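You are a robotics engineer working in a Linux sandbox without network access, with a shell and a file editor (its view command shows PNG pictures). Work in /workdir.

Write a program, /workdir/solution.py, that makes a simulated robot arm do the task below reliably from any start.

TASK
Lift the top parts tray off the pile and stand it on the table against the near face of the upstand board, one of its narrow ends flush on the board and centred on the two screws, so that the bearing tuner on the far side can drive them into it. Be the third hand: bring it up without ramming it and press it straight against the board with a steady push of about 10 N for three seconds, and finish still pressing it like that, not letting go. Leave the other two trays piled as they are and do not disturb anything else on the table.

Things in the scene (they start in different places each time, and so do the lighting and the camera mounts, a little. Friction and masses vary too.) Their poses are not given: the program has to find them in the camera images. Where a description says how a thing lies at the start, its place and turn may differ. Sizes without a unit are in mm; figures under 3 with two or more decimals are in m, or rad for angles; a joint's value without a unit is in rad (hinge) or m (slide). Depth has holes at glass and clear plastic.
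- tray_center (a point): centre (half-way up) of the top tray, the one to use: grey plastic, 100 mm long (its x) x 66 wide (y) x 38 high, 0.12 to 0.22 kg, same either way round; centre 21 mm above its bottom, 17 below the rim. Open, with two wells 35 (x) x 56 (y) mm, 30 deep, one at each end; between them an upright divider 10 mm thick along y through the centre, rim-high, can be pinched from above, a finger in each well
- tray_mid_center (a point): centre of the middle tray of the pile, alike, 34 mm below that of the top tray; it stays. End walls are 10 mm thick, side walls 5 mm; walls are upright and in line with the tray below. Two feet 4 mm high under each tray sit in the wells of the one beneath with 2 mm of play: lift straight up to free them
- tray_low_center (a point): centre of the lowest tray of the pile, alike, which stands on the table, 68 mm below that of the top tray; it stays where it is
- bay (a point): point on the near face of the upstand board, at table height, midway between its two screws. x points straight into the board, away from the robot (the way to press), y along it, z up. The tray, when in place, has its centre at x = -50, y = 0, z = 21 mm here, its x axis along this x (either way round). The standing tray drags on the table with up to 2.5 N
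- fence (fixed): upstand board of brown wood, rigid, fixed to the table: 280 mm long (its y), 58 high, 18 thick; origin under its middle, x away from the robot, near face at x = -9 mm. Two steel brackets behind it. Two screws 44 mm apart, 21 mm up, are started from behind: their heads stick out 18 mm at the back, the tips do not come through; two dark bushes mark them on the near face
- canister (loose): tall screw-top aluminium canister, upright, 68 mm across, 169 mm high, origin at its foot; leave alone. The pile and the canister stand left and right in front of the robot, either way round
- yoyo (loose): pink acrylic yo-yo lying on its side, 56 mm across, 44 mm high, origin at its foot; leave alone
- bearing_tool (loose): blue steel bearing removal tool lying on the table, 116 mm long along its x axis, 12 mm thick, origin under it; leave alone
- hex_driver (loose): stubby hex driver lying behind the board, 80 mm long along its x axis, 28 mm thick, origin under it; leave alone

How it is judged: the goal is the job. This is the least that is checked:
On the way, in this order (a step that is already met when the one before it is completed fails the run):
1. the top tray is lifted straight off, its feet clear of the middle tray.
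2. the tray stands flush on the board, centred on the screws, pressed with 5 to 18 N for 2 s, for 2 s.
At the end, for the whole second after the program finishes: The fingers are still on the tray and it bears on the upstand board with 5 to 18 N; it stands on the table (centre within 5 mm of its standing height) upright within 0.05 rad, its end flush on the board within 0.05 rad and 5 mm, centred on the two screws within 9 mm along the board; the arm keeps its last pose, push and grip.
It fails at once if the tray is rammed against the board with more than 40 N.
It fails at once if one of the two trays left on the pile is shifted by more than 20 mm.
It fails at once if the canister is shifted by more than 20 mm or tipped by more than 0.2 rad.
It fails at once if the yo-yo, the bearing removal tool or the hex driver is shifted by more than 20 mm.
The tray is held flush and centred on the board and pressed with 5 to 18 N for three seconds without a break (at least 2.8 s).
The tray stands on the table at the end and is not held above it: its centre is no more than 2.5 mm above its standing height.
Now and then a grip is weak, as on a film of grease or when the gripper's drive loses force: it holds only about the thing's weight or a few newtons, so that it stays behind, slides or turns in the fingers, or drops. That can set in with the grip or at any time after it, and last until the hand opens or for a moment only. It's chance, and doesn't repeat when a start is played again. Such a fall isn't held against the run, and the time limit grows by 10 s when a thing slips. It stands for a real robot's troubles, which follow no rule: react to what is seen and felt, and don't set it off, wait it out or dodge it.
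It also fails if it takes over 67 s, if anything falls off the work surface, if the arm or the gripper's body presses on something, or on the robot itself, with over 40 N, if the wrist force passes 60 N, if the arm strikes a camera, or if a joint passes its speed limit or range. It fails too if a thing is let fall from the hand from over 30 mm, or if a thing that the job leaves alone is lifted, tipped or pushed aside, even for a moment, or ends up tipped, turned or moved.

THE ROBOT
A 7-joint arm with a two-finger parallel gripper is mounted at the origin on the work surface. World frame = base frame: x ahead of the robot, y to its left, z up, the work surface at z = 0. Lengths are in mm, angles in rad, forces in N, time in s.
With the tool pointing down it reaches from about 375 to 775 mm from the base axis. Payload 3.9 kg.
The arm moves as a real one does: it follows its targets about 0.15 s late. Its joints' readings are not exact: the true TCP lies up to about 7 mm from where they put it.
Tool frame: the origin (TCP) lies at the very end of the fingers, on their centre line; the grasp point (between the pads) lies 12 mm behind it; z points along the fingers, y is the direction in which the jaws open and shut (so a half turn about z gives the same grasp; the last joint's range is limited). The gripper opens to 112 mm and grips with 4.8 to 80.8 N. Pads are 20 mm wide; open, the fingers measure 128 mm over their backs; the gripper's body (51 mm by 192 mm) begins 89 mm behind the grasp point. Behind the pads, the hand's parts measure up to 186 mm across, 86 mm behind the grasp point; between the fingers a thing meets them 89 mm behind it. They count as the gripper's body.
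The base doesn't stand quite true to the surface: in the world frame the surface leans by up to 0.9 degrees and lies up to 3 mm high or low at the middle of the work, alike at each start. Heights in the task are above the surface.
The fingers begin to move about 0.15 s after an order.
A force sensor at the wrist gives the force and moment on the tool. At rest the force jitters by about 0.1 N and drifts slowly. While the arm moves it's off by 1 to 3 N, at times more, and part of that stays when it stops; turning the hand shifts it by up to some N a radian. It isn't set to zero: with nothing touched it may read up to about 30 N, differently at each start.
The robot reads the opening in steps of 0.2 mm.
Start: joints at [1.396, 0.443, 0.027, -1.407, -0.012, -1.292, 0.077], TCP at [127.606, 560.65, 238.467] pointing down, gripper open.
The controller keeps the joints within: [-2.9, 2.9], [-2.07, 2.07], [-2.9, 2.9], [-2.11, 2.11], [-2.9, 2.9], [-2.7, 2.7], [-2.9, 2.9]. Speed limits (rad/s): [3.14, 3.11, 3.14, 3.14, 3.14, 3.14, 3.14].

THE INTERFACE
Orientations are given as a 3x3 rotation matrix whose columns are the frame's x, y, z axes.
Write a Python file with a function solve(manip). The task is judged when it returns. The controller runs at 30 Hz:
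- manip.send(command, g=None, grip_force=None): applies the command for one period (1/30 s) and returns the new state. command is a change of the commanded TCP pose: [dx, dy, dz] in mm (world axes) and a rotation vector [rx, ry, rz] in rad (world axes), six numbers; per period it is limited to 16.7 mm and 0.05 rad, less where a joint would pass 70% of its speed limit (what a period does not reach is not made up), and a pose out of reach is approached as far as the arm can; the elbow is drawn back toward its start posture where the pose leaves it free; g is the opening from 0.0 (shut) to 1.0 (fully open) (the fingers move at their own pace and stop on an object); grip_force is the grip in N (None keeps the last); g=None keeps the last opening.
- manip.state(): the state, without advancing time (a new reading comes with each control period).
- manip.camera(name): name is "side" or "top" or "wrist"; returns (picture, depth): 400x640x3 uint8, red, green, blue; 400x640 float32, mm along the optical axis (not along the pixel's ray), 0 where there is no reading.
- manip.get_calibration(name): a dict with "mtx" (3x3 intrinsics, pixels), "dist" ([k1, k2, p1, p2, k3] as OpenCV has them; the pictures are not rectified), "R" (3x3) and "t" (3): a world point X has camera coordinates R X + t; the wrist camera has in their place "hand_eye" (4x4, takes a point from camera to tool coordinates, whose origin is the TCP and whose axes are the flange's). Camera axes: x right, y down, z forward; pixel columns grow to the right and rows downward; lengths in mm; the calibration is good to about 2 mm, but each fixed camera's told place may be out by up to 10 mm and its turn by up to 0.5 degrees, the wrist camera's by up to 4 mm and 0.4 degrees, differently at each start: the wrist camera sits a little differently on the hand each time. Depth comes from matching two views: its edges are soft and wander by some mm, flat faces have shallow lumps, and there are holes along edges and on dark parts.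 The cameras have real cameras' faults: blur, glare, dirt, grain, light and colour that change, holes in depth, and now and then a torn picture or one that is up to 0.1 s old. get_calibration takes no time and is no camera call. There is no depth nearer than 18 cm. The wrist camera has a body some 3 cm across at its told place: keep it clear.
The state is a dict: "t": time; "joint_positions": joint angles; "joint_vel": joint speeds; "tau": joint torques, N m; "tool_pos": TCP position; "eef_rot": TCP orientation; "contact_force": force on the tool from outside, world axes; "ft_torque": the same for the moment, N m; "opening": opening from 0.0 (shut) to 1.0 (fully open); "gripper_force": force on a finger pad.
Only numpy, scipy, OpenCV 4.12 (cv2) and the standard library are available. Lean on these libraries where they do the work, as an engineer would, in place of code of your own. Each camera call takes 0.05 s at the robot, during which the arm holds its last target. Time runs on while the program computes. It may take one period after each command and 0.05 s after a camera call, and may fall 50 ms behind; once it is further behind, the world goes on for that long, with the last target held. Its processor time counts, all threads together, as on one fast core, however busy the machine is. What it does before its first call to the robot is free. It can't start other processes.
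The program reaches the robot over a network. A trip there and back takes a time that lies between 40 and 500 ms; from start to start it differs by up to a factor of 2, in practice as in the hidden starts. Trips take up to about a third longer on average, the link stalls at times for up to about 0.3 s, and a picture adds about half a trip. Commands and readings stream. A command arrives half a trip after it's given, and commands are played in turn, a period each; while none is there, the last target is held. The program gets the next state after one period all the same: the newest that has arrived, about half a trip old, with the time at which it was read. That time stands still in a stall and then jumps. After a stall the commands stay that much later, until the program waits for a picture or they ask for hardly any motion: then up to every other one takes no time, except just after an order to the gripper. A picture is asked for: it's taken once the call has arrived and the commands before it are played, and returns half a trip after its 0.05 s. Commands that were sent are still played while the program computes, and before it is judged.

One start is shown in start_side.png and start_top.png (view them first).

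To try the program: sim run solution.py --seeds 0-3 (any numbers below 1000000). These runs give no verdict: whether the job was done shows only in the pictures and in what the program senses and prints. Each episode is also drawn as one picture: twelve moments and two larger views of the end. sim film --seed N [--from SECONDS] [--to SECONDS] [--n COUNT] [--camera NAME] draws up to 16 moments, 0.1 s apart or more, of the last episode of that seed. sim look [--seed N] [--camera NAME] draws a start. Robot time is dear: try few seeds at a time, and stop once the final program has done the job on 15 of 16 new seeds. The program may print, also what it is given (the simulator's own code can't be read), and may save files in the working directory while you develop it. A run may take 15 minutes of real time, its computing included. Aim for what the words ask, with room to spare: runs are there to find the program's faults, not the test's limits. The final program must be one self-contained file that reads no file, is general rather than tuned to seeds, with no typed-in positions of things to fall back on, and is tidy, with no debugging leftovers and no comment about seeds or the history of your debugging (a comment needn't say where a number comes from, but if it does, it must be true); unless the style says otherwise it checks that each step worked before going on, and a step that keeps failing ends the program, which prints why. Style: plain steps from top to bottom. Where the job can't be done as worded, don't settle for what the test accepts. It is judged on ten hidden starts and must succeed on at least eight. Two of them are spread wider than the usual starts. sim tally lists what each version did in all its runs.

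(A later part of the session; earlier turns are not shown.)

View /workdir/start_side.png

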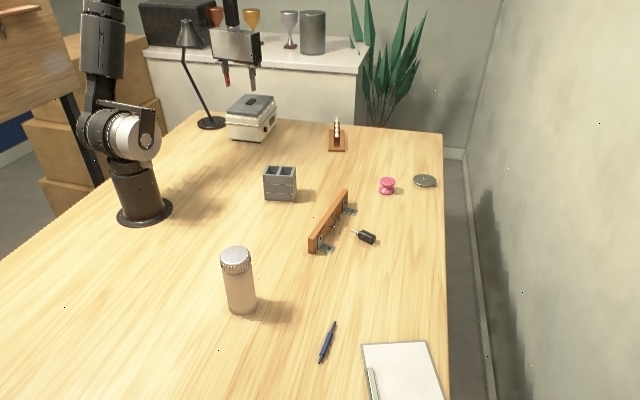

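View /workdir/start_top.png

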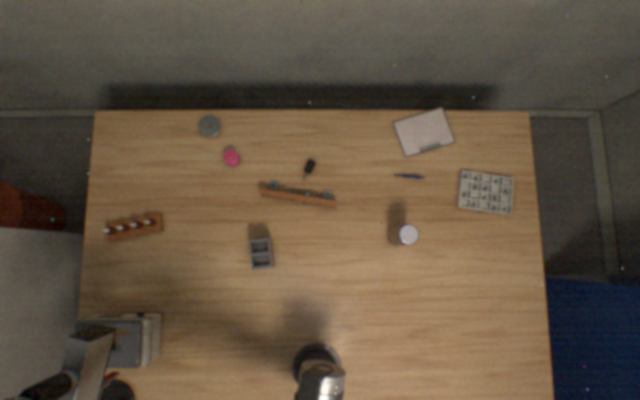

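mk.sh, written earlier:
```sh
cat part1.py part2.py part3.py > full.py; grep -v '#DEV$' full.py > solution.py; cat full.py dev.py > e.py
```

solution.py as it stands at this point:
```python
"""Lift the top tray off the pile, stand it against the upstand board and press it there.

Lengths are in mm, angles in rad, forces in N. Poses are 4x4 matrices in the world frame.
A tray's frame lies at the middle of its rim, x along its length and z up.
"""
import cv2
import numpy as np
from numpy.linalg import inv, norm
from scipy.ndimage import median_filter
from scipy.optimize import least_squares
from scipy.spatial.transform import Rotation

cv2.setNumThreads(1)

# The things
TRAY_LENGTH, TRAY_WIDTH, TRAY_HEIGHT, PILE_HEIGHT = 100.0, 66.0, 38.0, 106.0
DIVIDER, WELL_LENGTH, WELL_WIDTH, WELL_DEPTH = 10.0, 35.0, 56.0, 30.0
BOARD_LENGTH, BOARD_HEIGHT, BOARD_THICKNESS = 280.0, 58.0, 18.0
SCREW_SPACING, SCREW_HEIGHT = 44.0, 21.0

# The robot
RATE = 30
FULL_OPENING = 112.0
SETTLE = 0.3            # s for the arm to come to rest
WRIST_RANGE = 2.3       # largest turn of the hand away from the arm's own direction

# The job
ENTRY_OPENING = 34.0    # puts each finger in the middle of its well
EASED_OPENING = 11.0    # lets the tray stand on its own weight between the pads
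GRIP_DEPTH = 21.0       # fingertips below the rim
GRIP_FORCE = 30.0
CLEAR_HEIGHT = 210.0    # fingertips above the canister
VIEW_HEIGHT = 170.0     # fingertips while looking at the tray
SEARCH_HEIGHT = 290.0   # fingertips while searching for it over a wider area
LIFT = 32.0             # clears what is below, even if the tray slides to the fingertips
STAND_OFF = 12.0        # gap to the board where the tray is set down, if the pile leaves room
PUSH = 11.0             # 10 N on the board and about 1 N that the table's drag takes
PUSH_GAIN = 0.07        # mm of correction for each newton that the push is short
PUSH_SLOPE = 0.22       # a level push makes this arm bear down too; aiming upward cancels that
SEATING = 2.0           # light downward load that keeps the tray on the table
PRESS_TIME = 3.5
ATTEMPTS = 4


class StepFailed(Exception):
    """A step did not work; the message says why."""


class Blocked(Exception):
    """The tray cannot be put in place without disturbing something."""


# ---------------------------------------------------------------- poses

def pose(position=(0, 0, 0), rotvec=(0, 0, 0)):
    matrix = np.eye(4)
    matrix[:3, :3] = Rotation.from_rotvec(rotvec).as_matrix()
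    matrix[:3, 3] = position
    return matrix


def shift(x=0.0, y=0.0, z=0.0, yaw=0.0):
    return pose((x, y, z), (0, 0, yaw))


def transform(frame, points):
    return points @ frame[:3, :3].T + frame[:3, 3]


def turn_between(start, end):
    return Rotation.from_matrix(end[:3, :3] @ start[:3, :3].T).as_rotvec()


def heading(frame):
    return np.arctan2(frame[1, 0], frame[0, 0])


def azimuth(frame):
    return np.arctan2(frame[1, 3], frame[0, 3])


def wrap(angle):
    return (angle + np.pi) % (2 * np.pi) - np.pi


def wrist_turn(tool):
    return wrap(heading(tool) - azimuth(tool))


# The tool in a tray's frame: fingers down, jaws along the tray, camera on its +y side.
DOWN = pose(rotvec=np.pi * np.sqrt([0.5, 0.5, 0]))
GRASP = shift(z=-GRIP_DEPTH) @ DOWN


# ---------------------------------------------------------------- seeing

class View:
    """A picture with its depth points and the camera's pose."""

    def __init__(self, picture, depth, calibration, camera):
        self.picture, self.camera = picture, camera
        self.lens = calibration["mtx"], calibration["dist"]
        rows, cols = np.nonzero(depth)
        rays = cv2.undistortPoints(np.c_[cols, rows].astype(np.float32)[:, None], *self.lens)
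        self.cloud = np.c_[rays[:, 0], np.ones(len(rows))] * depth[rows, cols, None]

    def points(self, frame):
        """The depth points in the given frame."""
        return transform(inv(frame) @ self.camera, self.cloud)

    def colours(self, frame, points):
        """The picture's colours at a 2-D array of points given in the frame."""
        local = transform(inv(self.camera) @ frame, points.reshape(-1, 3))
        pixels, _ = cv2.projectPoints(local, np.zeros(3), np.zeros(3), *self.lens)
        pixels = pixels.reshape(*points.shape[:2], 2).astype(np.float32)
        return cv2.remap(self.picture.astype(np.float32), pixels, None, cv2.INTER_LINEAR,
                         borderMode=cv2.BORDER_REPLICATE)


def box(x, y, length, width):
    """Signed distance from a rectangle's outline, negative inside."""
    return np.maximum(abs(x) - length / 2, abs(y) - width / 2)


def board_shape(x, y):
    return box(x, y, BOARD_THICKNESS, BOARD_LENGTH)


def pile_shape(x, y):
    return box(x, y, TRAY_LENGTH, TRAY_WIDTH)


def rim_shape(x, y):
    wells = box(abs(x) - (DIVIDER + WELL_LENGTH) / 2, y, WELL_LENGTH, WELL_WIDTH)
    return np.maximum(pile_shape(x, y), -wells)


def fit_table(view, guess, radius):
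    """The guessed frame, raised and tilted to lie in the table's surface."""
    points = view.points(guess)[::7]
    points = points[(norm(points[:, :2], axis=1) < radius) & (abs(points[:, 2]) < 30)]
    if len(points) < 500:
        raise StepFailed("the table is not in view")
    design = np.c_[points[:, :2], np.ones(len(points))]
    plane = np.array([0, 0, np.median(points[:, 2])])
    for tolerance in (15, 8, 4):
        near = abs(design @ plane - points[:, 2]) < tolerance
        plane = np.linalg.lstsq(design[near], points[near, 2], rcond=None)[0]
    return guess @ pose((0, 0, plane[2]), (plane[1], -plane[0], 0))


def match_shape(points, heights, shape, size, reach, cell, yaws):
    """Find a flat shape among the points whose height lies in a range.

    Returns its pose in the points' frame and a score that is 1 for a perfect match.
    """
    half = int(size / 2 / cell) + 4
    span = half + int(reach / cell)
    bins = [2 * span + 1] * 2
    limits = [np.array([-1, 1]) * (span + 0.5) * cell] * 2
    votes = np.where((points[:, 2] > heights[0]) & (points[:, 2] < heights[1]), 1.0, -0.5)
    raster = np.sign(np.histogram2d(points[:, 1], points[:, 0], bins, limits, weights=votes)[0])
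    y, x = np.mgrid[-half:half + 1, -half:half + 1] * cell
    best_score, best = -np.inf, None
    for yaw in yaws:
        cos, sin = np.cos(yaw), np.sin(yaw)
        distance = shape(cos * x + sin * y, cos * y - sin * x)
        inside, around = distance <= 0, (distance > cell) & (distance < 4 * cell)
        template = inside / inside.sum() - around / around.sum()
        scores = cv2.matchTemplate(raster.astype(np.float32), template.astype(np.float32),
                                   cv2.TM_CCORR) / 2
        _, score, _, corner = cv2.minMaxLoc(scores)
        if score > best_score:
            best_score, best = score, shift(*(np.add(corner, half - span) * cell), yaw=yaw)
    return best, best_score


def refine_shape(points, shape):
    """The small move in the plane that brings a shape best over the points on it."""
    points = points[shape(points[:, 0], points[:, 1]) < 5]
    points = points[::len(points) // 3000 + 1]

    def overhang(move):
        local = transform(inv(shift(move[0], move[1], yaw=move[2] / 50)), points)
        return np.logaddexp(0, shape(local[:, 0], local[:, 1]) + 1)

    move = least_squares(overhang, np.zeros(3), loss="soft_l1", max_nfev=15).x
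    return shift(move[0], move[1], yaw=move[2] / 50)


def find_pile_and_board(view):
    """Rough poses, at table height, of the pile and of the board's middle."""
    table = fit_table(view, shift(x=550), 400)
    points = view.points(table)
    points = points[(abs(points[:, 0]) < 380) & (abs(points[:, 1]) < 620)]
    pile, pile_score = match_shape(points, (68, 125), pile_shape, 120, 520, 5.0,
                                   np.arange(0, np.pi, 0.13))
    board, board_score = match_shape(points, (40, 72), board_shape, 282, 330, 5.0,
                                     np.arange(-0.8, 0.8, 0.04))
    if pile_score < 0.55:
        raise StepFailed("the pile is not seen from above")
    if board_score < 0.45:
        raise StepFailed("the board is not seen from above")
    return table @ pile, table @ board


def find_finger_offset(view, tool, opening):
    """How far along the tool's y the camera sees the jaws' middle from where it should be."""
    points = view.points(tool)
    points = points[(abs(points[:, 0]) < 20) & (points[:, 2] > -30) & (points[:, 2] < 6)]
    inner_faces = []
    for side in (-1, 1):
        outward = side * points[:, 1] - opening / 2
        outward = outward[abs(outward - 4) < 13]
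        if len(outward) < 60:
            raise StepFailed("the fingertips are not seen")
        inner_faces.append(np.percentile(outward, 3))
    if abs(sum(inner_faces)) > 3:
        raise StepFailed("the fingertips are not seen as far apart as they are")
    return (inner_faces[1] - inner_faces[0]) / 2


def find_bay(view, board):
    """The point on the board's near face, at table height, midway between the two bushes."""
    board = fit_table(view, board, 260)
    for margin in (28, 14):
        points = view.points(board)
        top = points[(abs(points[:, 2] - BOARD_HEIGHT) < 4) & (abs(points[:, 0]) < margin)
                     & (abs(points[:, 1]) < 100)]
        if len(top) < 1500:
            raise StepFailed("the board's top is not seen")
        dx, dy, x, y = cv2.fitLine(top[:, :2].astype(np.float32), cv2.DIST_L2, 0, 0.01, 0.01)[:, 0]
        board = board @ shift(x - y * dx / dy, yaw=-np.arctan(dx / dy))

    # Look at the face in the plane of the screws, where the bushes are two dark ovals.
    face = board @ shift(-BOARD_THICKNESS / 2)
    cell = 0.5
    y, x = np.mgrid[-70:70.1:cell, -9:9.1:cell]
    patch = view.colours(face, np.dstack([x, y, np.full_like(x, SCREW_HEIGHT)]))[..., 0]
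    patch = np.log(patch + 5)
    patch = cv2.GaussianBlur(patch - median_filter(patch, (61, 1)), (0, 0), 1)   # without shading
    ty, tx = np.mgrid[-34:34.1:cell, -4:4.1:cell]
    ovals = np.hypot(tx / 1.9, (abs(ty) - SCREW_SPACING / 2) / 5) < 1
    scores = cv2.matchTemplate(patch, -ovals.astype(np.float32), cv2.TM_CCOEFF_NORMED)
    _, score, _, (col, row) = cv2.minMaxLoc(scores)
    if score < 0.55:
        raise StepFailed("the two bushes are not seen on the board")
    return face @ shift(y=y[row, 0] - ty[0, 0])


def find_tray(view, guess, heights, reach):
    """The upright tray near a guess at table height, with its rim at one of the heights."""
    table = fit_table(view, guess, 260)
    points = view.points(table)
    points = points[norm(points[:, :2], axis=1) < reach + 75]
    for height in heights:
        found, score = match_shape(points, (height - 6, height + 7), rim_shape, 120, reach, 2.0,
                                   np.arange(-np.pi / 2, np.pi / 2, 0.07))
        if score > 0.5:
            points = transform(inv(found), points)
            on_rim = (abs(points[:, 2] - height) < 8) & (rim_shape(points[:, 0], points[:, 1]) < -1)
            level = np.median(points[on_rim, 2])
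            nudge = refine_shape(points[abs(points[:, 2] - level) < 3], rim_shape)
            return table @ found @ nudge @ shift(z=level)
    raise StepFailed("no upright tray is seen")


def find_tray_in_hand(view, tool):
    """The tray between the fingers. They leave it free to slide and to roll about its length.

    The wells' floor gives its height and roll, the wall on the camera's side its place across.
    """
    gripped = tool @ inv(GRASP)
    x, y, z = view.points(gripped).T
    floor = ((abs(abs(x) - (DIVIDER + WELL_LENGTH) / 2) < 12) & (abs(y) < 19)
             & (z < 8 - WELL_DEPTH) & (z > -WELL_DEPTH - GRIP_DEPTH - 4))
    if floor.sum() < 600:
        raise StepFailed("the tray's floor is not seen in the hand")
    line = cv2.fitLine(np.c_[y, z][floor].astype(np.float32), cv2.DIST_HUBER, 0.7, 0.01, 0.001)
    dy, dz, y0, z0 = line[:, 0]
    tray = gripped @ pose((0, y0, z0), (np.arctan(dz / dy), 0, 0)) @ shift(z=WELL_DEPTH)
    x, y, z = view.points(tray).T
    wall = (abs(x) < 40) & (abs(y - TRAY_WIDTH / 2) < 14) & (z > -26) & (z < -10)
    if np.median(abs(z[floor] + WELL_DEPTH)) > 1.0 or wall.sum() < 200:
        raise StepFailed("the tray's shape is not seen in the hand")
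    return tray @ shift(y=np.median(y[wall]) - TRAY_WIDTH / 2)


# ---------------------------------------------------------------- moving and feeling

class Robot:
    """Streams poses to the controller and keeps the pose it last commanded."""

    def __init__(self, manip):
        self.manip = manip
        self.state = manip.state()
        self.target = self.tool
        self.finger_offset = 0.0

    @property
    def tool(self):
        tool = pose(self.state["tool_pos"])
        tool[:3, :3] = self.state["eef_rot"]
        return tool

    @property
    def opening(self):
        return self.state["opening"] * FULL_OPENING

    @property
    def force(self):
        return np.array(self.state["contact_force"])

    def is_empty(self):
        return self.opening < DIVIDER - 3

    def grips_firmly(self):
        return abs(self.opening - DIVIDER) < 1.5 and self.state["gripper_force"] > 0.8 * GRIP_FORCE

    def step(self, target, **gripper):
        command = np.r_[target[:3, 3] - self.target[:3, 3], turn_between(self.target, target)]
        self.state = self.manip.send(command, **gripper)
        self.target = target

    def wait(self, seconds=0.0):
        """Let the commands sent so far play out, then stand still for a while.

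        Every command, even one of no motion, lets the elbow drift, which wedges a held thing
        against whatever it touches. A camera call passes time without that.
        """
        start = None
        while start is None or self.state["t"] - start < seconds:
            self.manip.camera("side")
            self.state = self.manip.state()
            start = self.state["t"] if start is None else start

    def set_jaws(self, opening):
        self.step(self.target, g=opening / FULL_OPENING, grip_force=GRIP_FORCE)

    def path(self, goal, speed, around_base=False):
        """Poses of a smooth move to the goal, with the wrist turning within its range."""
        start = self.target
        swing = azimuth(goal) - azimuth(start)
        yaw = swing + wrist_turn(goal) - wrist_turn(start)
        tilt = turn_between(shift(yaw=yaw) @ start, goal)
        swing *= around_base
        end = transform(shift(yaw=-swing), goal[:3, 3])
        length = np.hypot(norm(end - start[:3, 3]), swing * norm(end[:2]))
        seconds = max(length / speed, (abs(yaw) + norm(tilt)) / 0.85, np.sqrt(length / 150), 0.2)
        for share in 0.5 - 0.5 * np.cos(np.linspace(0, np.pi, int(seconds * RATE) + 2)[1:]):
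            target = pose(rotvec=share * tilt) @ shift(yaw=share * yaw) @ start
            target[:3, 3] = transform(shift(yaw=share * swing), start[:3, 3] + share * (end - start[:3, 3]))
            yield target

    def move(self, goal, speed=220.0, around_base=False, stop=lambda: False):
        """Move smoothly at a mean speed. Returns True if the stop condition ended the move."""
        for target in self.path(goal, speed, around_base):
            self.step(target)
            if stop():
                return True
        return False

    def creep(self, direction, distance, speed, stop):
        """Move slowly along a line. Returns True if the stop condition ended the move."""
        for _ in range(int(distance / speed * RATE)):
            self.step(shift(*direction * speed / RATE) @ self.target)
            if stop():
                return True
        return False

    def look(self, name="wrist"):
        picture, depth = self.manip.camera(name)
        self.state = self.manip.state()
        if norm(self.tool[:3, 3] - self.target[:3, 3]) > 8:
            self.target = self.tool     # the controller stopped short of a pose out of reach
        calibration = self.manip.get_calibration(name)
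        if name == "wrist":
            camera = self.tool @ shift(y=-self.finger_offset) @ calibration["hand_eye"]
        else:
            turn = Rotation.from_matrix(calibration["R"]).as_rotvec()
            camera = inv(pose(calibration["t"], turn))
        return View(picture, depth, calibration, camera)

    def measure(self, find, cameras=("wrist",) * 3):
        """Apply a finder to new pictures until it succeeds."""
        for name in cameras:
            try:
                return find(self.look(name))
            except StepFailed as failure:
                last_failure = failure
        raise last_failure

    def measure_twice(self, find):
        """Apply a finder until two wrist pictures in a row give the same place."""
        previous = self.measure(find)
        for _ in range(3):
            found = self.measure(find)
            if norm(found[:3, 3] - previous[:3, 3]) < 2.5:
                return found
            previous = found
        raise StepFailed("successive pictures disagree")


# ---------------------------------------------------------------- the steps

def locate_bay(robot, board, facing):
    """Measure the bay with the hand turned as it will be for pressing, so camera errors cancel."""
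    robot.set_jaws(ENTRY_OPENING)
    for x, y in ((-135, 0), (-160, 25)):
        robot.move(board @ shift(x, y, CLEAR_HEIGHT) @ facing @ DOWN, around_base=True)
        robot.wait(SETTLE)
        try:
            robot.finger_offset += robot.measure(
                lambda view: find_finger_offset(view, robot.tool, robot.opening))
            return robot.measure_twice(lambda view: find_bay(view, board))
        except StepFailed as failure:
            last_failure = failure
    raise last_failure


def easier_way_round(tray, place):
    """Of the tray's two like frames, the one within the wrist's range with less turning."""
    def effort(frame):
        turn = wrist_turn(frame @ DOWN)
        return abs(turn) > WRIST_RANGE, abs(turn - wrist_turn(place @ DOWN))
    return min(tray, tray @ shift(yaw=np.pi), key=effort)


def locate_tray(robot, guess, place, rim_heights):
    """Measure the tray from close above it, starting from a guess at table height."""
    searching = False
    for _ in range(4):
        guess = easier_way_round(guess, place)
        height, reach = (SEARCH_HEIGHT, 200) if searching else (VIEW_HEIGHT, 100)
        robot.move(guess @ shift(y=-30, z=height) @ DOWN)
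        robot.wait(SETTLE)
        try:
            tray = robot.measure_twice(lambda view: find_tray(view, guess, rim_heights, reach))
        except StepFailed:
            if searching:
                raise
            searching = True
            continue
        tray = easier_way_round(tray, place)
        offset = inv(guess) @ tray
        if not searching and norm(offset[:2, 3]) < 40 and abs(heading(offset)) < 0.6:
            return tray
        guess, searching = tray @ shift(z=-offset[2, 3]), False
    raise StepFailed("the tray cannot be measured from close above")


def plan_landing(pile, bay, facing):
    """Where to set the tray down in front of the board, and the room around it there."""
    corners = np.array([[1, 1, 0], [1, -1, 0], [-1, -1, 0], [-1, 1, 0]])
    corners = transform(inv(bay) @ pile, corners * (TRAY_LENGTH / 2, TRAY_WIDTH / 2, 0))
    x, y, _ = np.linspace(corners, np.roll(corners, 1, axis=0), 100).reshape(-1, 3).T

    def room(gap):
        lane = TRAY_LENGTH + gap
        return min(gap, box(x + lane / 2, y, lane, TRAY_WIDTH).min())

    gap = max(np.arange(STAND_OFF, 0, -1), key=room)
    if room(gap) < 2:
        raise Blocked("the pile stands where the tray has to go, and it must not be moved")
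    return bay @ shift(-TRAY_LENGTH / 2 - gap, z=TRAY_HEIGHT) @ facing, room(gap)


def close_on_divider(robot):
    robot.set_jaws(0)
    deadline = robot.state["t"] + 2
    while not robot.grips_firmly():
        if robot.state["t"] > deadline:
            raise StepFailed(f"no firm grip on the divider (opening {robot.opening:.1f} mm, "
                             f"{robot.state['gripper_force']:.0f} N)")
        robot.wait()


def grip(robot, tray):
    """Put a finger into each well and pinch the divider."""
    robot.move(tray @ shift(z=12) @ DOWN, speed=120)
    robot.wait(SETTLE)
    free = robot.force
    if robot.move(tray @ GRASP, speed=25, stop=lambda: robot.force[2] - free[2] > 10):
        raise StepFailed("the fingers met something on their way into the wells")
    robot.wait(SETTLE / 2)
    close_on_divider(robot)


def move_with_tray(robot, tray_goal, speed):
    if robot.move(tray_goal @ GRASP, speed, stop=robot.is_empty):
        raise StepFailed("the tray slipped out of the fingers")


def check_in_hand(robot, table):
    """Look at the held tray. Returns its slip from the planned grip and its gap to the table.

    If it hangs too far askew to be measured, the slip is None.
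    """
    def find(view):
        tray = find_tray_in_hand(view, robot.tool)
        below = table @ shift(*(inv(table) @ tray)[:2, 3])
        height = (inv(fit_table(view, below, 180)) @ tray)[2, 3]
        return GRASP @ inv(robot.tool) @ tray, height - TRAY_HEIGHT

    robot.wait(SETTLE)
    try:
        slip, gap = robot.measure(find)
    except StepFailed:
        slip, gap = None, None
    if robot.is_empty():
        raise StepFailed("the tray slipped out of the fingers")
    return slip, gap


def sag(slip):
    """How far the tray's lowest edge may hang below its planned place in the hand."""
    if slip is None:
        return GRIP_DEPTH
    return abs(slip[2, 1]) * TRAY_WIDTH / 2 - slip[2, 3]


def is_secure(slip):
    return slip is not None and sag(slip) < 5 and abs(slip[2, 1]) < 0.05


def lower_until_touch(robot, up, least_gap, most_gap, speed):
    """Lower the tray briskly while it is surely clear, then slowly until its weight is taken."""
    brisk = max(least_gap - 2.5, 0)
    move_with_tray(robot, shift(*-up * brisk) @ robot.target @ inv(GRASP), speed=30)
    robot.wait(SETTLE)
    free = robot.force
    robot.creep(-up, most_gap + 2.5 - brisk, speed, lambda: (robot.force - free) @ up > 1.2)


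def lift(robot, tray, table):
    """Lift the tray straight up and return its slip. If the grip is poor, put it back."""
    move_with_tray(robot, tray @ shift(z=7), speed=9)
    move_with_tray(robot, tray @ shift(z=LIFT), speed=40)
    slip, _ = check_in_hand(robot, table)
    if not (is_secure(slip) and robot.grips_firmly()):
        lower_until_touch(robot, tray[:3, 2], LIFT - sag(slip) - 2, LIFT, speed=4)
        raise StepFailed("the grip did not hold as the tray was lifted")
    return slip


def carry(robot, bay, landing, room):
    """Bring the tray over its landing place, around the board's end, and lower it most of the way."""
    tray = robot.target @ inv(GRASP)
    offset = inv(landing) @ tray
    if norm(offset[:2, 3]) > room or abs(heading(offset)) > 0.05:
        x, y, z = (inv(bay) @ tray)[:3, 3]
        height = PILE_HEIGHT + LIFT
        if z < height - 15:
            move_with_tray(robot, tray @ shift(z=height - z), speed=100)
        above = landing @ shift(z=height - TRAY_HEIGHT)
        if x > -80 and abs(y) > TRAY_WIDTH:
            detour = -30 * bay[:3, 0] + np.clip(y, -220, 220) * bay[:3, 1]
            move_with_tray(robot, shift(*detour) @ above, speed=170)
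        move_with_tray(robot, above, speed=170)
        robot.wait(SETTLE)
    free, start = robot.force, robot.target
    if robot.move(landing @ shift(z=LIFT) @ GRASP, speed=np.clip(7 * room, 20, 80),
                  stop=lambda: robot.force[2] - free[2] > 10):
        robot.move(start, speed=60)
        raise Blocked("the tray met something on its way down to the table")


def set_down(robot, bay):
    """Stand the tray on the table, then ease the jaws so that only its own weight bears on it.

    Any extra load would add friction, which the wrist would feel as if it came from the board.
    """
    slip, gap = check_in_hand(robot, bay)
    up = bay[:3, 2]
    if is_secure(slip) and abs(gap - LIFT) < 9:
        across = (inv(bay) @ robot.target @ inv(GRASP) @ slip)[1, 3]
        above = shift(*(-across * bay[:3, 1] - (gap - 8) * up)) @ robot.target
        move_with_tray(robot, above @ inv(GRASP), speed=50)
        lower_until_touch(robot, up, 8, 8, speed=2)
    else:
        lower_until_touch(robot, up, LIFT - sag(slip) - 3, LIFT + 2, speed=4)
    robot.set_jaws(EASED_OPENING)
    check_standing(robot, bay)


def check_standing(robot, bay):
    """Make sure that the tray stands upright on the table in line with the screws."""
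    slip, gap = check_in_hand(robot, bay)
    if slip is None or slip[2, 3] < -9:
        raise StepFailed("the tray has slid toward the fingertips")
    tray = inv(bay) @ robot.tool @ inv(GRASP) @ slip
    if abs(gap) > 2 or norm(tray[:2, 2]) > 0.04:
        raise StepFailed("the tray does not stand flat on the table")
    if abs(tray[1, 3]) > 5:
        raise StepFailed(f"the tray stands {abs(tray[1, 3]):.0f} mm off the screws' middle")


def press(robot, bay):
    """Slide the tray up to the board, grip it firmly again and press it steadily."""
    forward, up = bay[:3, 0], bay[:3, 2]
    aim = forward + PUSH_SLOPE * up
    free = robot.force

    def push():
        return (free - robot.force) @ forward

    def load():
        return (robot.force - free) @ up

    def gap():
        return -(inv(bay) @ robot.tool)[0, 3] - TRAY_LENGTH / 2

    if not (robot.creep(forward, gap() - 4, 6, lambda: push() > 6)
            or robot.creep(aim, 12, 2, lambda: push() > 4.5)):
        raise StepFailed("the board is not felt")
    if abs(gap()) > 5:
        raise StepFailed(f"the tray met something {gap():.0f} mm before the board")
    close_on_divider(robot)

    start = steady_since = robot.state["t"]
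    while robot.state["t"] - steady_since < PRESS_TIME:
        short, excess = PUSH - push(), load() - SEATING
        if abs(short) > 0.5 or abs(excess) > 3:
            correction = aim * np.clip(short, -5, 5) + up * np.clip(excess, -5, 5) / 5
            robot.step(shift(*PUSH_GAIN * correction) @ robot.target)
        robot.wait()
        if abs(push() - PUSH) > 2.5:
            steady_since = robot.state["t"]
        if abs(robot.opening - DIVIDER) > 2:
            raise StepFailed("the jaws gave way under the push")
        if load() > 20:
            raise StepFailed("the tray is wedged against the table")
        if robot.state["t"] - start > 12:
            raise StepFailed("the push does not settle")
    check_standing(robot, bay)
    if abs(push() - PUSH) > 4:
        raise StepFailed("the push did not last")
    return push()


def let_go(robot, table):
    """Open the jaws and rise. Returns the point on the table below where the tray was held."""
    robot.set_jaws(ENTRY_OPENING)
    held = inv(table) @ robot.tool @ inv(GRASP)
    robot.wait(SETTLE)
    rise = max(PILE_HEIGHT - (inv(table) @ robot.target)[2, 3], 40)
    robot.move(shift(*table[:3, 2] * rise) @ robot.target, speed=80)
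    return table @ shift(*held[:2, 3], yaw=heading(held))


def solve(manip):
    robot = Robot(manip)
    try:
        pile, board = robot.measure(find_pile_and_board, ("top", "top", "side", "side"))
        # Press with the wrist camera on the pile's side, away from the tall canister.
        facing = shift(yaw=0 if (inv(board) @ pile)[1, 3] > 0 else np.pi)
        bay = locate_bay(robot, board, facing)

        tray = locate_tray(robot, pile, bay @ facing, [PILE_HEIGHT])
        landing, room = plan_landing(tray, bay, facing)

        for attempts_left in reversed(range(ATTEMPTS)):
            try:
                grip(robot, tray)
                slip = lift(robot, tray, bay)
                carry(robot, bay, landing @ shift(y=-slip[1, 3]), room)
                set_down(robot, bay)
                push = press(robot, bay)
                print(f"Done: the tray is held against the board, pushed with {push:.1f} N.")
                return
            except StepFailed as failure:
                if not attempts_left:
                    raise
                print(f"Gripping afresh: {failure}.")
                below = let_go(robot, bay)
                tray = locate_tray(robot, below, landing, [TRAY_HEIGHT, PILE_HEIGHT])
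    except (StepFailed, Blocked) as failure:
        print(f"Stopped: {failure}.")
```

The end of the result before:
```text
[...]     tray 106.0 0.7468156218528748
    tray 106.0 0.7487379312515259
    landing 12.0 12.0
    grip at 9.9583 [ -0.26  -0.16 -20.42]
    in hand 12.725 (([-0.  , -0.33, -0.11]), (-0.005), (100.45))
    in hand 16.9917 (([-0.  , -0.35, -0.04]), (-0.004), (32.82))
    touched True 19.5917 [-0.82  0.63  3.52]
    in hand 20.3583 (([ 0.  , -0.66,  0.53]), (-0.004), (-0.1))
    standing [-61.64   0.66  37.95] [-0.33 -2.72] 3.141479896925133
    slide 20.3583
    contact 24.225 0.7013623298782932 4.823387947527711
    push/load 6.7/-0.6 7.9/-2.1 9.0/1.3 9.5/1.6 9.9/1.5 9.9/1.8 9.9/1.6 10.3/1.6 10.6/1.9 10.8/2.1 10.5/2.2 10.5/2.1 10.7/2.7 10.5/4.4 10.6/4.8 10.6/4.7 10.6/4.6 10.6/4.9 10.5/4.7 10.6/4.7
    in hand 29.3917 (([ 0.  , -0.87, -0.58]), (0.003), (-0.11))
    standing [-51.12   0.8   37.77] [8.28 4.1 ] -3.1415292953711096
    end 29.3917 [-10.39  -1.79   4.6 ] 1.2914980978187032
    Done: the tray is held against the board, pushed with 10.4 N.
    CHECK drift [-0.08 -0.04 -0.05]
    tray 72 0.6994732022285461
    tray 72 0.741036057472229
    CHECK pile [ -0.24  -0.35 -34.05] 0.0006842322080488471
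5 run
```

```bash
cd /workdir; python3 - <<'E'
def sub(s,a,b,n=1):
    assert s.count(a)==n,(a,s.count(a)); return s.replace(a,b)
s=open('part3.py').read()
s=sub(s,"8, 8, speed=2)","8, 8, speed=1.1)")
s=sub(s,'''mm off the screws' middle")
''','''mm off the screws' middle")
    return tray[1, 3], gap
''')
s=sub(s,'''    check_standing(robot, bay)
    print("end"''','''    off_centre, height = check_standing(robot, bay)
    print("end"''')
s=sub(s,"    return push()\n",'''    print(f"Done: pushing with {push():.1f} N, bearing down with {load():.1f} N; the tray is "
          f"{off_centre:+.1f} mm off the screws' middle and {height:+.1f} mm off the table.")
''')
s=sub(s,'''                push = press(robot, bay)
                print(f"Done: the tray is held against the board, pushed with {push:.1f} N.")
''','''                press(robot, bay)
''')
s=sub(s,'''"""Make sure that the tray stands upright on the table in line with the screws."""''','''"""Make sure that the tray stands upright on the table in line with the screws.

    Returns how far it is off their middle and above the table.
    """''')
s=sub(s,'''"""Bring the tray over its landing place, around the board's end, and lower it most of the way."""''','''"""Bring the tray around the board's end to its landing place, and most of the way down."""''')
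open('part3.py','w').write(s)
E
sh mk.sh; cat solution.py; awk 'length>100' solution.py
```

```text
"""Lift the top tray off the pile, stand it against the upstand board and press it there.

Lengths are in mm, angles in rad, forces in N. Poses are 4x4 matrices in the world frame.
A tray's frame lies at the middle of its rim, x along its length and z up.
"""
import cv2
import numpy as np
from numpy.linalg import inv, norm
from scipy.ndimage import median_filter
from scipy.optimize import least_squares
from scipy.spatial.transform import Rotation

cv2.setNumThreads(1)

# The things
TRAY_LENGTH, TRAY_WIDTH, TRAY_HEIGHT, PILE_HEIGHT = 100.0, 66.0, 38.0, 106.0
DIVIDER, WELL_LENGTH, WELL_WIDTH, WELL_DEPTH = 10.0, 35.0, 56.0, 30.0
BOARD_LENGTH, BOARD_HEIGHT, BOARD_THICKNESS = 280.0, 58.0, 18.0
SCREW_SPACING, SCREW_HEIGHT = 44.0, 21.0

# The robot
RATE = 30
FULL_OPENING = 112.0
SETTLE = 0.3            # s for the arm to come to rest
WRIST_RANGE = 2.3       # largest turn of the hand away from the arm's own direction

# The job
ENTRY_OPENING = 34.0    # puts each finger in the middle of its well
EASED_OPENING = 11.0    # lets the tray stand on its own weight between the pads
GRIP_DEPTH = 21.0       # fingertips below the rim
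GRIP_FORCE = 30.0
CLEAR_HEIGHT = 210.0    # fingertips above the canister
VIEW_HEIGHT = 170.0     # fingertips while looking at the tray
SEARCH_HEIGHT = 290.0   # fingertips while searching for it over a wider area
LIFT = 32.0             # clears what is below, even if the tray slides to the fingertips
STAND_OFF = 12.0        # gap to the board where the tray is set down, if the pile leaves room
PUSH = 11.0             # 10 N on the board and about 1 N that the table's drag takes
PUSH_GAIN = 0.07        # mm of correction for each newton that the push is short
PUSH_SLOPE = 0.22       # a level push makes this arm bear down too; aiming upward cancels that
SEATING = 2.0           # light downward load that keeps the tray on the table
PRESS_TIME = 3.5
ATTEMPTS = 4


class StepFailed(Exception):
    """A step did not work; the message says why."""


class Blocked(Exception):
    """The tray cannot be put in place without disturbing something."""


# ---------------------------------------------------------------- poses

def pose(position=(0, 0, 0), rotvec=(0, 0, 0)):
    matrix = np.eye(4)
    matrix[:3, :3] = Rotation.from_rotvec(rotvec).as_matrix()
    matrix[:3, 3] = position
    return matrix


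def shift(x=0.0, y=0.0, z=0.0, yaw=0.0):
    return pose((x, y, z), (0, 0, yaw))


def transform(frame, points):
    return points @ frame[:3, :3].T + frame[:3, 3]


def turn_between(start, end):
    return Rotation.from_matrix(end[:3, :3] @ start[:3, :3].T).as_rotvec()


def heading(frame):
    return np.arctan2(frame[1, 0], frame[0, 0])


def azimuth(frame):
    return np.arctan2(frame[1, 3], frame[0, 3])


def wrap(angle):
    return (angle + np.pi) % (2 * np.pi) - np.pi


def wrist_turn(tool):
    return wrap(heading(tool) - azimuth(tool))


# The tool in a tray's frame: fingers down, jaws along the tray, camera on its +y side.
DOWN = pose(rotvec=np.pi * np.sqrt([0.5, 0.5, 0]))
GRASP = shift(z=-GRIP_DEPTH) @ DOWN


# ---------------------------------------------------------------- seeing

class View:
    """A picture with its depth points and the camera's pose."""

    def __init__(self, picture, depth, calibration, camera):
        self.picture, self.camera = picture, camera
        self.lens = calibration["mtx"], calibration["dist"]
        rows, cols = np.nonzero(depth)
        rays = cv2.undistortPoints(np.c_[cols, rows].astype(np.float32)[:, None], *self.lens)
        self.cloud = np.c_[rays[:, 0], np.ones(len(rows))] * depth[rows, cols, None]

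    def points(self, frame):
        """The depth points in the given frame."""
        return transform(inv(frame) @ self.camera, self.cloud)

    def colours(self, frame, points):
        """The picture's colours at a 2-D array of points given in the frame."""
        local = transform(inv(self.camera) @ frame, points.reshape(-1, 3))
        pixels, _ = cv2.projectPoints(local, np.zeros(3), np.zeros(3), *self.lens)
        pixels = pixels.reshape(*points.shape[:2], 2).astype(np.float32)
        return cv2.remap(self.picture.astype(np.float32), pixels, None, cv2.INTER_LINEAR,
                         borderMode=cv2.BORDER_REPLICATE)


def box(x, y, length, width):
    """Signed distance from a rectangle's outline, negative inside."""
    return np.maximum(abs(x) - length / 2, abs(y) - width / 2)


def board_shape(x, y):
    return box(x, y, BOARD_THICKNESS, BOARD_LENGTH)


def pile_shape(x, y):
    return box(x, y, TRAY_LENGTH, TRAY_WIDTH)


def rim_shape(x, y):
    wells = box(abs(x) - (DIVIDER + WELL_LENGTH) / 2, y, WELL_LENGTH, WELL_WIDTH)
    return np.maximum(pile_shape(x, y), -wells)


def fit_table(view, guess, radius):
    """The guessed frame, raised and tilted to lie in the table's surface."""
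    points = view.points(guess)[::7]
    points = points[(norm(points[:, :2], axis=1) < radius) & (abs(points[:, 2]) < 30)]
    if len(points) < 500:
        raise StepFailed("the table is not in view")
    design = np.c_[points[:, :2], np.ones(len(points))]
    plane = np.array([0, 0, np.median(points[:, 2])])
    for tolerance in (15, 8, 4):
        near = abs(design @ plane - points[:, 2]) < tolerance
        plane = np.linalg.lstsq(design[near], points[near, 2], rcond=None)[0]
    return guess @ pose((0, 0, plane[2]), (plane[1], -plane[0], 0))


def match_shape(points, heights, shape, size, reach, cell, yaws):
    """Find a flat shape among the points whose height lies in a range.

    Returns its pose in the points' frame and a score that is 1 for a perfect match.
    """
    half = int(size / 2 / cell) + 4
    span = half + int(reach / cell)
    bins = [2 * span + 1] * 2
    limits = [np.array([-1, 1]) * (span + 0.5) * cell] * 2
    votes = np.where((points[:, 2] > heights[0]) & (points[:, 2] < heights[1]), 1.0, -0.5)
    raster = np.sign(np.histogram2d(points[:, 1], points[:, 0], bins, limits, weights=votes)[0])
    y, x = np.mgrid[-half:half + 1, -half:half + 1] * cell
    best_score, best = -np.inf, None
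    for yaw in yaws:
        cos, sin = np.cos(yaw), np.sin(yaw)
        distance = shape(cos * x + sin * y, cos * y - sin * x)
        inside, around = distance <= 0, (distance > cell) & (distance < 4 * cell)
        template = inside / inside.sum() - around / around.sum()
        scores = cv2.matchTemplate(raster.astype(np.float32), template.astype(np.float32),
                                   cv2.TM_CCORR) / 2
        _, score, _, corner = cv2.minMaxLoc(scores)
        if score > best_score:
            best_score, best = score, shift(*(np.add(corner, half - span) * cell), yaw=yaw)
    return best, best_score


def refine_shape(points, shape):
    """The small move in the plane that brings a shape best over the points on it."""
    points = points[shape(points[:, 0], points[:, 1]) < 5]
    points = points[::len(points) // 3000 + 1]

    def overhang(move):
        local = transform(inv(shift(move[0], move[1], yaw=move[2] / 50)), points)
        return np.logaddexp(0, shape(local[:, 0], local[:, 1]) + 1)

    move = least_squares(overhang, np.zeros(3), loss="soft_l1", max_nfev=15).x
    return shift(move[0], move[1], yaw=move[2] / 50)


def find_pile_and_board(view):
    """Rough poses, at table height, of the pile and of the board's middle."""
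    table = fit_table(view, shift(x=550), 400)
    points = view.points(table)
    points = points[(abs(points[:, 0]) < 380) & (abs(points[:, 1]) < 620)]
    pile, pile_score = match_shape(points, (68, 125), pile_shape, 120, 520, 5.0,
                                   np.arange(0, np.pi, 0.13))
    board, board_score = match_shape(points, (40, 72), board_shape, 282, 330, 5.0,
                                     np.arange(-0.8, 0.8, 0.04))
    if pile_score < 0.55:
        raise StepFailed("the pile is not seen from above")
    if board_score < 0.45:
        raise StepFailed("the board is not seen from above")
    return table @ pile, table @ board


def find_finger_offset(view, tool, opening):
    """How far along the tool's y the camera sees the jaws' middle from where it should be."""
    points = view.points(tool)
    points = points[(abs(points[:, 0]) < 20) & (points[:, 2] > -30) & (points[:, 2] < 6)]
    inner_faces = []
    for side in (-1, 1):
        outward = side * points[:, 1] - opening / 2
        outward = outward[abs(outward - 4) < 13]
        if len(outward) < 60:
            raise StepFailed("the fingertips are not seen")
        inner_faces.append(np.percentile(outward, 3))
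    if abs(sum(inner_faces)) > 3:
        raise StepFailed("the fingertips are not seen as far apart as they are")
    return (inner_faces[1] - inner_faces[0]) / 2


def find_bay(view, board):
    """The point on the board's near face, at table height, midway between the two bushes."""
    board = fit_table(view, board, 260)
    for margin in (28, 14):
        points = view.points(board)
        top = points[(abs(points[:, 2] - BOARD_HEIGHT) < 4) & (abs(points[:, 0]) < margin)
                     & (abs(points[:, 1]) < 100)]
        if len(top) < 1500:
            raise StepFailed("the board's top is not seen")
        dx, dy, x, y = cv2.fitLine(top[:, :2].astype(np.float32), cv2.DIST_L2, 0, 0.01, 0.01)[:, 0]
        board = board @ shift(x - y * dx / dy, yaw=-np.arctan(dx / dy))

    # Look at the face in the plane of the screws, where the bushes are two dark ovals.
    face = board @ shift(-BOARD_THICKNESS / 2)
    cell = 0.5
    y, x = np.mgrid[-70:70.1:cell, -9:9.1:cell]
    patch = view.colours(face, np.dstack([x, y, np.full_like(x, SCREW_HEIGHT)]))[..., 0]
    patch = np.log(patch + 5)
    patch = cv2.GaussianBlur(patch - median_filter(patch, (61, 1)), (0, 0), 1)   # without shading
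    ty, tx = np.mgrid[-34:34.1:cell, -4:4.1:cell]
    ovals = np.hypot(tx / 1.9, (abs(ty) - SCREW_SPACING / 2) / 5) < 1
    scores = cv2.matchTemplate(patch, -ovals.astype(np.float32), cv2.TM_CCOEFF_NORMED)
    _, score, _, (col, row) = cv2.minMaxLoc(scores)
    if score < 0.55:
        raise StepFailed("the two bushes are not seen on the board")
    return face @ shift(y=y[row, 0] - ty[0, 0])


def find_tray(view, guess, heights, reach):
    """The upright tray near a guess at table height, with its rim at one of the heights."""
    table = fit_table(view, guess, 260)
    points = view.points(table)
    points = points[norm(points[:, :2], axis=1) < reach + 75]
    for height in heights:
        found, score = match_shape(points, (height - 6, height + 7), rim_shape, 120, reach, 2.0,
                                   np.arange(-np.pi / 2, np.pi / 2, 0.07))
        if score > 0.5:
            points = transform(inv(found), points)
            on_rim = (abs(points[:, 2] - height) < 8) & (rim_shape(points[:, 0], points[:, 1]) < -1)
            level = np.median(points[on_rim, 2])
            nudge = refine_shape(points[abs(points[:, 2] - level) < 3], rim_shape)
            return table @ found @ nudge @ shift(z=level)
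    raise StepFailed("no upright tray is seen")


def find_tray_in_hand(view, tool):
    """The tray between the fingers. They leave it free to slide and to roll about its length.

    The wells' floor gives its height and roll, the wall on the camera's side its place across.
    """
    gripped = tool @ inv(GRASP)
    x, y, z = view.points(gripped).T
    floor = ((abs(abs(x) - (DIVIDER + WELL_LENGTH) / 2) < 12) & (abs(y) < 19)
             & (z < 8 - WELL_DEPTH) & (z > -WELL_DEPTH - GRIP_DEPTH - 4))
    if floor.sum() < 600:
        raise StepFailed("the tray's floor is not seen in the hand")
    line = cv2.fitLine(np.c_[y, z][floor].astype(np.float32), cv2.DIST_HUBER, 0.7, 0.01, 0.001)
    dy, dz, y0, z0 = line[:, 0]
    tray = gripped @ pose((0, y0, z0), (np.arctan(dz / dy), 0, 0)) @ shift(z=WELL_DEPTH)
    x, y, z = view.points(tray).T
    wall = (abs(x) < 40) & (abs(y - TRAY_WIDTH / 2) < 14) & (z > -26) & (z < -10)
    if np.median(abs(z[floor] + WELL_DEPTH)) > 1.0 or wall.sum() < 200:
        raise StepFailed("the tray's shape is not seen in the hand")
    return tray @ shift(y=np.median(y[wall]) - TRAY_WIDTH / 2)


# ---------------------------------------------------------------- moving and feeling

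class Robot:
    """Streams poses to the controller and keeps the pose it last commanded."""

    def __init__(self, manip):
        self.manip = manip
        self.state = manip.state()
        self.target = self.tool
        self.finger_offset = 0.0

    @property
    def tool(self):
        tool = pose(self.state["tool_pos"])
        tool[:3, :3] = self.state["eef_rot"]
        return tool

    @property
    def opening(self):
        return self.state["opening"] * FULL_OPENING

    @property
    def force(self):
        return np.array(self.state["contact_force"])

    def is_empty(self):
        return self.opening < DIVIDER - 3

    def grips_firmly(self):
        return abs(self.opening - DIVIDER) < 1.5 and self.state["gripper_force"] > 0.8 * GRIP_FORCE

    def step(self, target, **gripper):
        command = np.r_[target[:3, 3] - self.target[:3, 3], turn_between(self.target, target)]
        self.state = self.manip.send(command, **gripper)
        self.target = target

    def wait(self, seconds=0.0):
        """Let the commands sent so far play out, then stand still for a while.

        Every command, even one of no motion, lets the elbow drift, which wedges a held thing
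        against whatever it touches. A camera call passes time without that.
        """
        start = None
        while start is None or self.state["t"] - start < seconds:
            self.manip.camera("side")
            self.state = self.manip.state()
            start = self.state["t"] if start is None else start

    def set_jaws(self, opening):
        self.step(self.target, g=opening / FULL_OPENING, grip_force=GRIP_FORCE)

    def path(self, goal, speed, around_base=False):
        """Poses of a smooth move to the goal, with the wrist turning within its range."""
        start = self.target
        swing = azimuth(goal) - azimuth(start)
        yaw = swing + wrist_turn(goal) - wrist_turn(start)
        tilt = turn_between(shift(yaw=yaw) @ start, goal)
        swing *= around_base
        end = transform(shift(yaw=-swing), goal[:3, 3])
        length = np.hypot(norm(end - start[:3, 3]), swing * norm(end[:2]))
        seconds = max(length / speed, (abs(yaw) + norm(tilt)) / 0.85, np.sqrt(length / 150), 0.2)
        for share in 0.5 - 0.5 * np.cos(np.linspace(0, np.pi, int(seconds * RATE) + 2)[1:]):
            target = pose(rotvec=share * tilt) @ shift(yaw=share * yaw) @ start
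            target[:3, 3] = transform(shift(yaw=share * swing), start[:3, 3] + share * (end - start[:3, 3]))
            yield target

    def move(self, goal, speed=220.0, around_base=False, stop=lambda: False):
        """Move smoothly at a mean speed. Returns True if the stop condition ended the move."""
        for target in self.path(goal, speed, around_base):
            self.step(target)
            if stop():
                return True
        return False

    def creep(self, direction, distance, speed, stop):
        """Move slowly along a line. Returns True if the stop condition ended the move."""
        for _ in range(int(distance / speed * RATE)):
            self.step(shift(*direction * speed / RATE) @ self.target)
            if stop():
                return True
        return False

    def look(self, name="wrist"):
        picture, depth = self.manip.camera(name)
        self.state = self.manip.state()
        if norm(self.tool[:3, 3] - self.target[:3, 3]) > 8:
            self.target = self.tool     # the controller stopped short of a pose out of reach
        calibration = self.manip.get_calibration(name)
        if name == "wrist":
            camera = self.tool @ shift(y=-self.finger_offset) @ calibration["hand_eye"]
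        else:
            turn = Rotation.from_matrix(calibration["R"]).as_rotvec()
            camera = inv(pose(calibration["t"], turn))
        return View(picture, depth, calibration, camera)

    def measure(self, find, cameras=("wrist",) * 3):
        """Apply a finder to new pictures until it succeeds."""
        for name in cameras:
            try:
                return find(self.look(name))
            except StepFailed as failure:
                last_failure = failure
        raise last_failure

    def measure_twice(self, find):
        """Apply a finder until two wrist pictures in a row give the same place."""
        previous = self.measure(find)
        for _ in range(3):
            found = self.measure(find)
            if norm(found[:3, 3] - previous[:3, 3]) < 2.5:
                return found
            previous = found
        raise StepFailed("successive pictures disagree")


# ---------------------------------------------------------------- the steps

def locate_bay(robot, board, facing):
    """Measure the bay with the hand turned as it will be for pressing, so camera errors cancel."""
    robot.set_jaws(ENTRY_OPENING)
    for x, y in ((-135, 0), (-160, 25)):
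        robot.move(board @ shift(x, y, CLEAR_HEIGHT) @ facing @ DOWN, around_base=True)
        robot.wait(SETTLE)
        try:
            robot.finger_offset += robot.measure(
                lambda view: find_finger_offset(view, robot.tool, robot.opening))
            return robot.measure_twice(lambda view: find_bay(view, board))
        except StepFailed as failure:
            last_failure = failure
    raise last_failure


def easier_way_round(tray, place):
    """Of the tray's two like frames, the one within the wrist's range with less turning."""
    def effort(frame):
        turn = wrist_turn(frame @ DOWN)
        return abs(turn) > WRIST_RANGE, abs(turn - wrist_turn(place @ DOWN))
    return min(tray, tray @ shift(yaw=np.pi), key=effort)


def locate_tray(robot, guess, place, rim_heights):
    """Measure the tray from close above it, starting from a guess at table height."""
    searching = False
    for _ in range(4):
        guess = easier_way_round(guess, place)
        height, reach = (SEARCH_HEIGHT, 200) if searching else (VIEW_HEIGHT, 100)
        robot.move(guess @ shift(y=-30, z=height) @ DOWN)
        robot.wait(SETTLE)
        try:
            tray = robot.measure_twice(lambda view: find_tray(view, guess, rim_heights, reach))
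        except StepFailed:
            if searching:
                raise
            searching = True
            continue
        tray = easier_way_round(tray, place)
        offset = inv(guess) @ tray
        if not searching and norm(offset[:2, 3]) < 40 and abs(heading(offset)) < 0.6:
            return tray
        guess, searching = tray @ shift(z=-offset[2, 3]), False
    raise StepFailed("the tray cannot be measured from close above")


def plan_landing(pile, bay, facing):
    """Where to set the tray down in front of the board, and the room around it there."""
    corners = np.array([[1, 1, 0], [1, -1, 0], [-1, -1, 0], [-1, 1, 0]])
    corners = transform(inv(bay) @ pile, corners * (TRAY_LENGTH / 2, TRAY_WIDTH / 2, 0))
    x, y, _ = np.linspace(corners, np.roll(corners, 1, axis=0), 100).reshape(-1, 3).T

    def room(gap):
        lane = TRAY_LENGTH + gap
        return min(gap, box(x + lane / 2, y, lane, TRAY_WIDTH).min())

    gap = max(np.arange(STAND_OFF, 0, -1), key=room)
    if room(gap) < 2:
        raise Blocked("the pile stands where the tray has to go, and it must not be moved")
    return bay @ shift(-TRAY_LENGTH / 2 - gap, z=TRAY_HEIGHT) @ facing, room(gap)


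def close_on_divider(robot):
    robot.set_jaws(0)
    deadline = robot.state["t"] + 2
    while not robot.grips_firmly():
        if robot.state["t"] > deadline:
            raise StepFailed(f"no firm grip on the divider (opening {robot.opening:.1f} mm, "
                             f"{robot.state['gripper_force']:.0f} N)")
        robot.wait()


def grip(robot, tray):
    """Put a finger into each well and pinch the divider."""
    robot.move(tray @ shift(z=12) @ DOWN, speed=120)
    robot.wait(SETTLE)
    free = robot.force
    if robot.move(tray @ GRASP, speed=25, stop=lambda: robot.force[2] - free[2] > 10):
        raise StepFailed("the fingers met something on their way into the wells")
    robot.wait(SETTLE / 2)
    close_on_divider(robot)


def move_with_tray(robot, tray_goal, speed):
    if robot.move(tray_goal @ GRASP, speed, stop=robot.is_empty):
        raise StepFailed("the tray slipped out of the fingers")


def check_in_hand(robot, table):
    """Look at the held tray. Returns its slip from the planned grip and its gap to the table.

    If it hangs too far askew to be measured, the slip is None.
    """
    def find(view):
        tray = find_tray_in_hand(view, robot.tool)
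        below = table @ shift(*(inv(table) @ tray)[:2, 3])
        height = (inv(fit_table(view, below, 180)) @ tray)[2, 3]
        return GRASP @ inv(robot.tool) @ tray, height - TRAY_HEIGHT

    robot.wait(SETTLE)
    try:
        slip, gap = robot.measure(find)
    except StepFailed:
        slip, gap = None, None
    if robot.is_empty():
        raise StepFailed("the tray slipped out of the fingers")
    return slip, gap


def sag(slip):
    """How far the tray's lowest edge may hang below its planned place in the hand."""
    if slip is None:
        return GRIP_DEPTH
    return abs(slip[2, 1]) * TRAY_WIDTH / 2 - slip[2, 3]


def is_secure(slip):
    return slip is not None and sag(slip) < 5 and abs(slip[2, 1]) < 0.05


def lower_until_touch(robot, up, least_gap, most_gap, speed):
    """Lower the tray briskly while it is surely clear, then slowly until its weight is taken."""
    brisk = max(least_gap - 2.5, 0)
    move_with_tray(robot, shift(*-up * brisk) @ robot.target @ inv(GRASP), speed=30)
    robot.wait(SETTLE)
    free = robot.force
    robot.creep(-up, most_gap + 2.5 - brisk, speed, lambda: (robot.force - free) @ up > 1.2)


def lift(robot, tray, table):
    """Lift the tray straight up and return its slip. If the grip is poor, put it back."""
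    move_with_tray(robot, tray @ shift(z=7), speed=9)
    move_with_tray(robot, tray @ shift(z=LIFT), speed=40)
    slip, _ = check_in_hand(robot, table)
    if not (is_secure(slip) and robot.grips_firmly()):
        lower_until_touch(robot, tray[:3, 2], LIFT - sag(slip) - 2, LIFT, speed=4)
        raise StepFailed("the grip did not hold as the tray was lifted")
    return slip


def carry(robot, bay, landing, room):
    """Bring the tray around the board's end to its landing place, and most of the way down."""
    tray = robot.target @ inv(GRASP)
    offset = inv(landing) @ tray
    if norm(offset[:2, 3]) > room or abs(heading(offset)) > 0.05:
        x, y, z = (inv(bay) @ tray)[:3, 3]
        height = PILE_HEIGHT + LIFT
        if z < height - 15:
            move_with_tray(robot, tray @ shift(z=height - z), speed=100)
        above = landing @ shift(z=height - TRAY_HEIGHT)
        if x > -80 and abs(y) > TRAY_WIDTH:
            detour = -30 * bay[:3, 0] + np.clip(y, -220, 220) * bay[:3, 1]
            move_with_tray(robot, shift(*detour) @ above, speed=170)
        move_with_tray(robot, above, speed=170)
        robot.wait(SETTLE)
    free, start = robot.force, robot.target
    if robot.move(landing @ shift(z=LIFT) @ GRASP, speed=np.clip(7 * room, 20, 80),
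                  stop=lambda: robot.force[2] - free[2] > 10):
        robot.move(start, speed=60)
        raise Blocked("the tray met something on its way down to the table")


def set_down(robot, bay):
    """Stand the tray on the table, then ease the jaws so that only its own weight bears on it.

    Any extra load would add friction, which the wrist would feel as if it came from the board.
    """
    slip, gap = check_in_hand(robot, bay)
    up = bay[:3, 2]
    if is_secure(slip) and abs(gap - LIFT) < 9:
        across = (inv(bay) @ robot.target @ inv(GRASP) @ slip)[1, 3]
        above = shift(*(-across * bay[:3, 1] - (gap - 8) * up)) @ robot.target
        move_with_tray(robot, above @ inv(GRASP), speed=50)
        lower_until_touch(robot, up, 8, 8, speed=1.1)
    else:
        lower_until_touch(robot, up, LIFT - sag(slip) - 3, LIFT + 2, speed=4)
    robot.set_jaws(EASED_OPENING)
    check_standing(robot, bay)


def check_standing(robot, bay):
    """Make sure that the tray stands upright on the table in line with the screws.

    Returns how far it is off their middle and above the table.
    """
    slip, gap = check_in_hand(robot, bay)
    if slip is None or slip[2, 3] < -9:
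        raise StepFailed("the tray has slid toward the fingertips")
    tray = inv(bay) @ robot.tool @ inv(GRASP) @ slip
    if abs(gap) > 2 or norm(tray[:2, 2]) > 0.04:
        raise StepFailed("the tray does not stand flat on the table")
    if abs(tray[1, 3]) > 5:
        raise StepFailed(f"the tray stands {abs(tray[1, 3]):.0f} mm off the screws' middle")
    return tray[1, 3], gap


def press(robot, bay):
    """Slide the tray up to the board, grip it firmly again and press it steadily."""
    forward, up = bay[:3, 0], bay[:3, 2]
    aim = forward + PUSH_SLOPE * up
    free = robot.force

    def push():
        return (free - robot.force) @ forward

    def load():
        return (robot.force - free) @ up

    def gap():
        return -(inv(bay) @ robot.tool)[0, 3] - TRAY_LENGTH / 2

    if not (robot.creep(forward, gap() - 4, 6, lambda: push() > 6)
            or robot.creep(aim, 12, 2, lambda: push() > 4.5)):
        raise StepFailed("the board is not felt")
    if abs(gap()) > 5:
        raise StepFailed(f"the tray met something {gap():.0f} mm before the board")
    close_on_divider(robot)

    start = steady_since = robot.state["t"]
    while robot.state["t"] - steady_since < PRESS_TIME:
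        short, excess = PUSH - push(), load() - SEATING
        if abs(short) > 0.5 or abs(excess) > 3:
            correction = aim * np.clip(short, -5, 5) + up * np.clip(excess, -5, 5) / 5
            robot.step(shift(*PUSH_GAIN * correction) @ robot.target)
        robot.wait()
        if abs(push() - PUSH) > 2.5:
            steady_since = robot.state["t"]
        if abs(robot.opening - DIVIDER) > 2:
            raise StepFailed("the jaws gave way under the push")
        if load() > 20:
            raise StepFailed("the tray is wedged against the table")
        if robot.state["t"] - start > 12:
            raise StepFailed("the push does not settle")
    off_centre, height = check_standing(robot, bay)
    if abs(push() - PUSH) > 4:
        raise StepFailed("the push did not last")
    print(f"Done: pushing with {push():.1f} N, bearing down with {load():.1f} N; the tray is "
          f"{off_centre:+.1f} mm off the screws' middle and {height:+.1f} mm off the table.")


def let_go(robot, table):
    """Open the jaws and rise. Returns the point on the table below where the tray was held."""
    robot.set_jaws(ENTRY_OPENING)
    held = inv(table) @ robot.tool @ inv(GRASP)
    robot.wait(SETTLE)
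    rise = max(PILE_HEIGHT - (inv(table) @ robot.target)[2, 3], 40)
    robot.move(shift(*table[:3, 2] * rise) @ robot.target, speed=80)
    return table @ shift(*held[:2, 3], yaw=heading(held))


def solve(manip):
    robot = Robot(manip)
    try:
        pile, board = robot.measure(find_pile_and_board, ("top", "top", "side", "side"))
        # Press with the wrist camera on the pile's side, away from the tall canister.
        facing = shift(yaw=0 if (inv(board) @ pile)[1, 3] > 0 else np.pi)
        bay = locate_bay(robot, board, facing)

        tray = locate_tray(robot, pile, bay @ facing, [PILE_HEIGHT])
        landing, room = plan_landing(tray, bay, facing)

        for attempts_left in reversed(range(ATTEMPTS)):
            try:
                grip(robot, tray)
                slip = lift(robot, tray, bay)
                carry(robot, bay, landing @ shift(y=-slip[1, 3]), room)
                set_down(robot, bay)
                press(robot, bay)
                return
            except StepFailed as failure:
                if not attempts_left:
                    raise
                print(f"Gripping afresh: {failure}.")
                below = let_go(robot, bay)
                tray = locate_tray(robot, below, landing, [TRAY_HEIGHT, PILE_HEIGHT])
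    except (StepFailed, Blocked) as failure:
        print(f"Stopped: {failure}.")
            target[:3, 3] = transform(shift(yaw=share * swing), start[:3, 3] + share * (end - start[:3, 3]))
```

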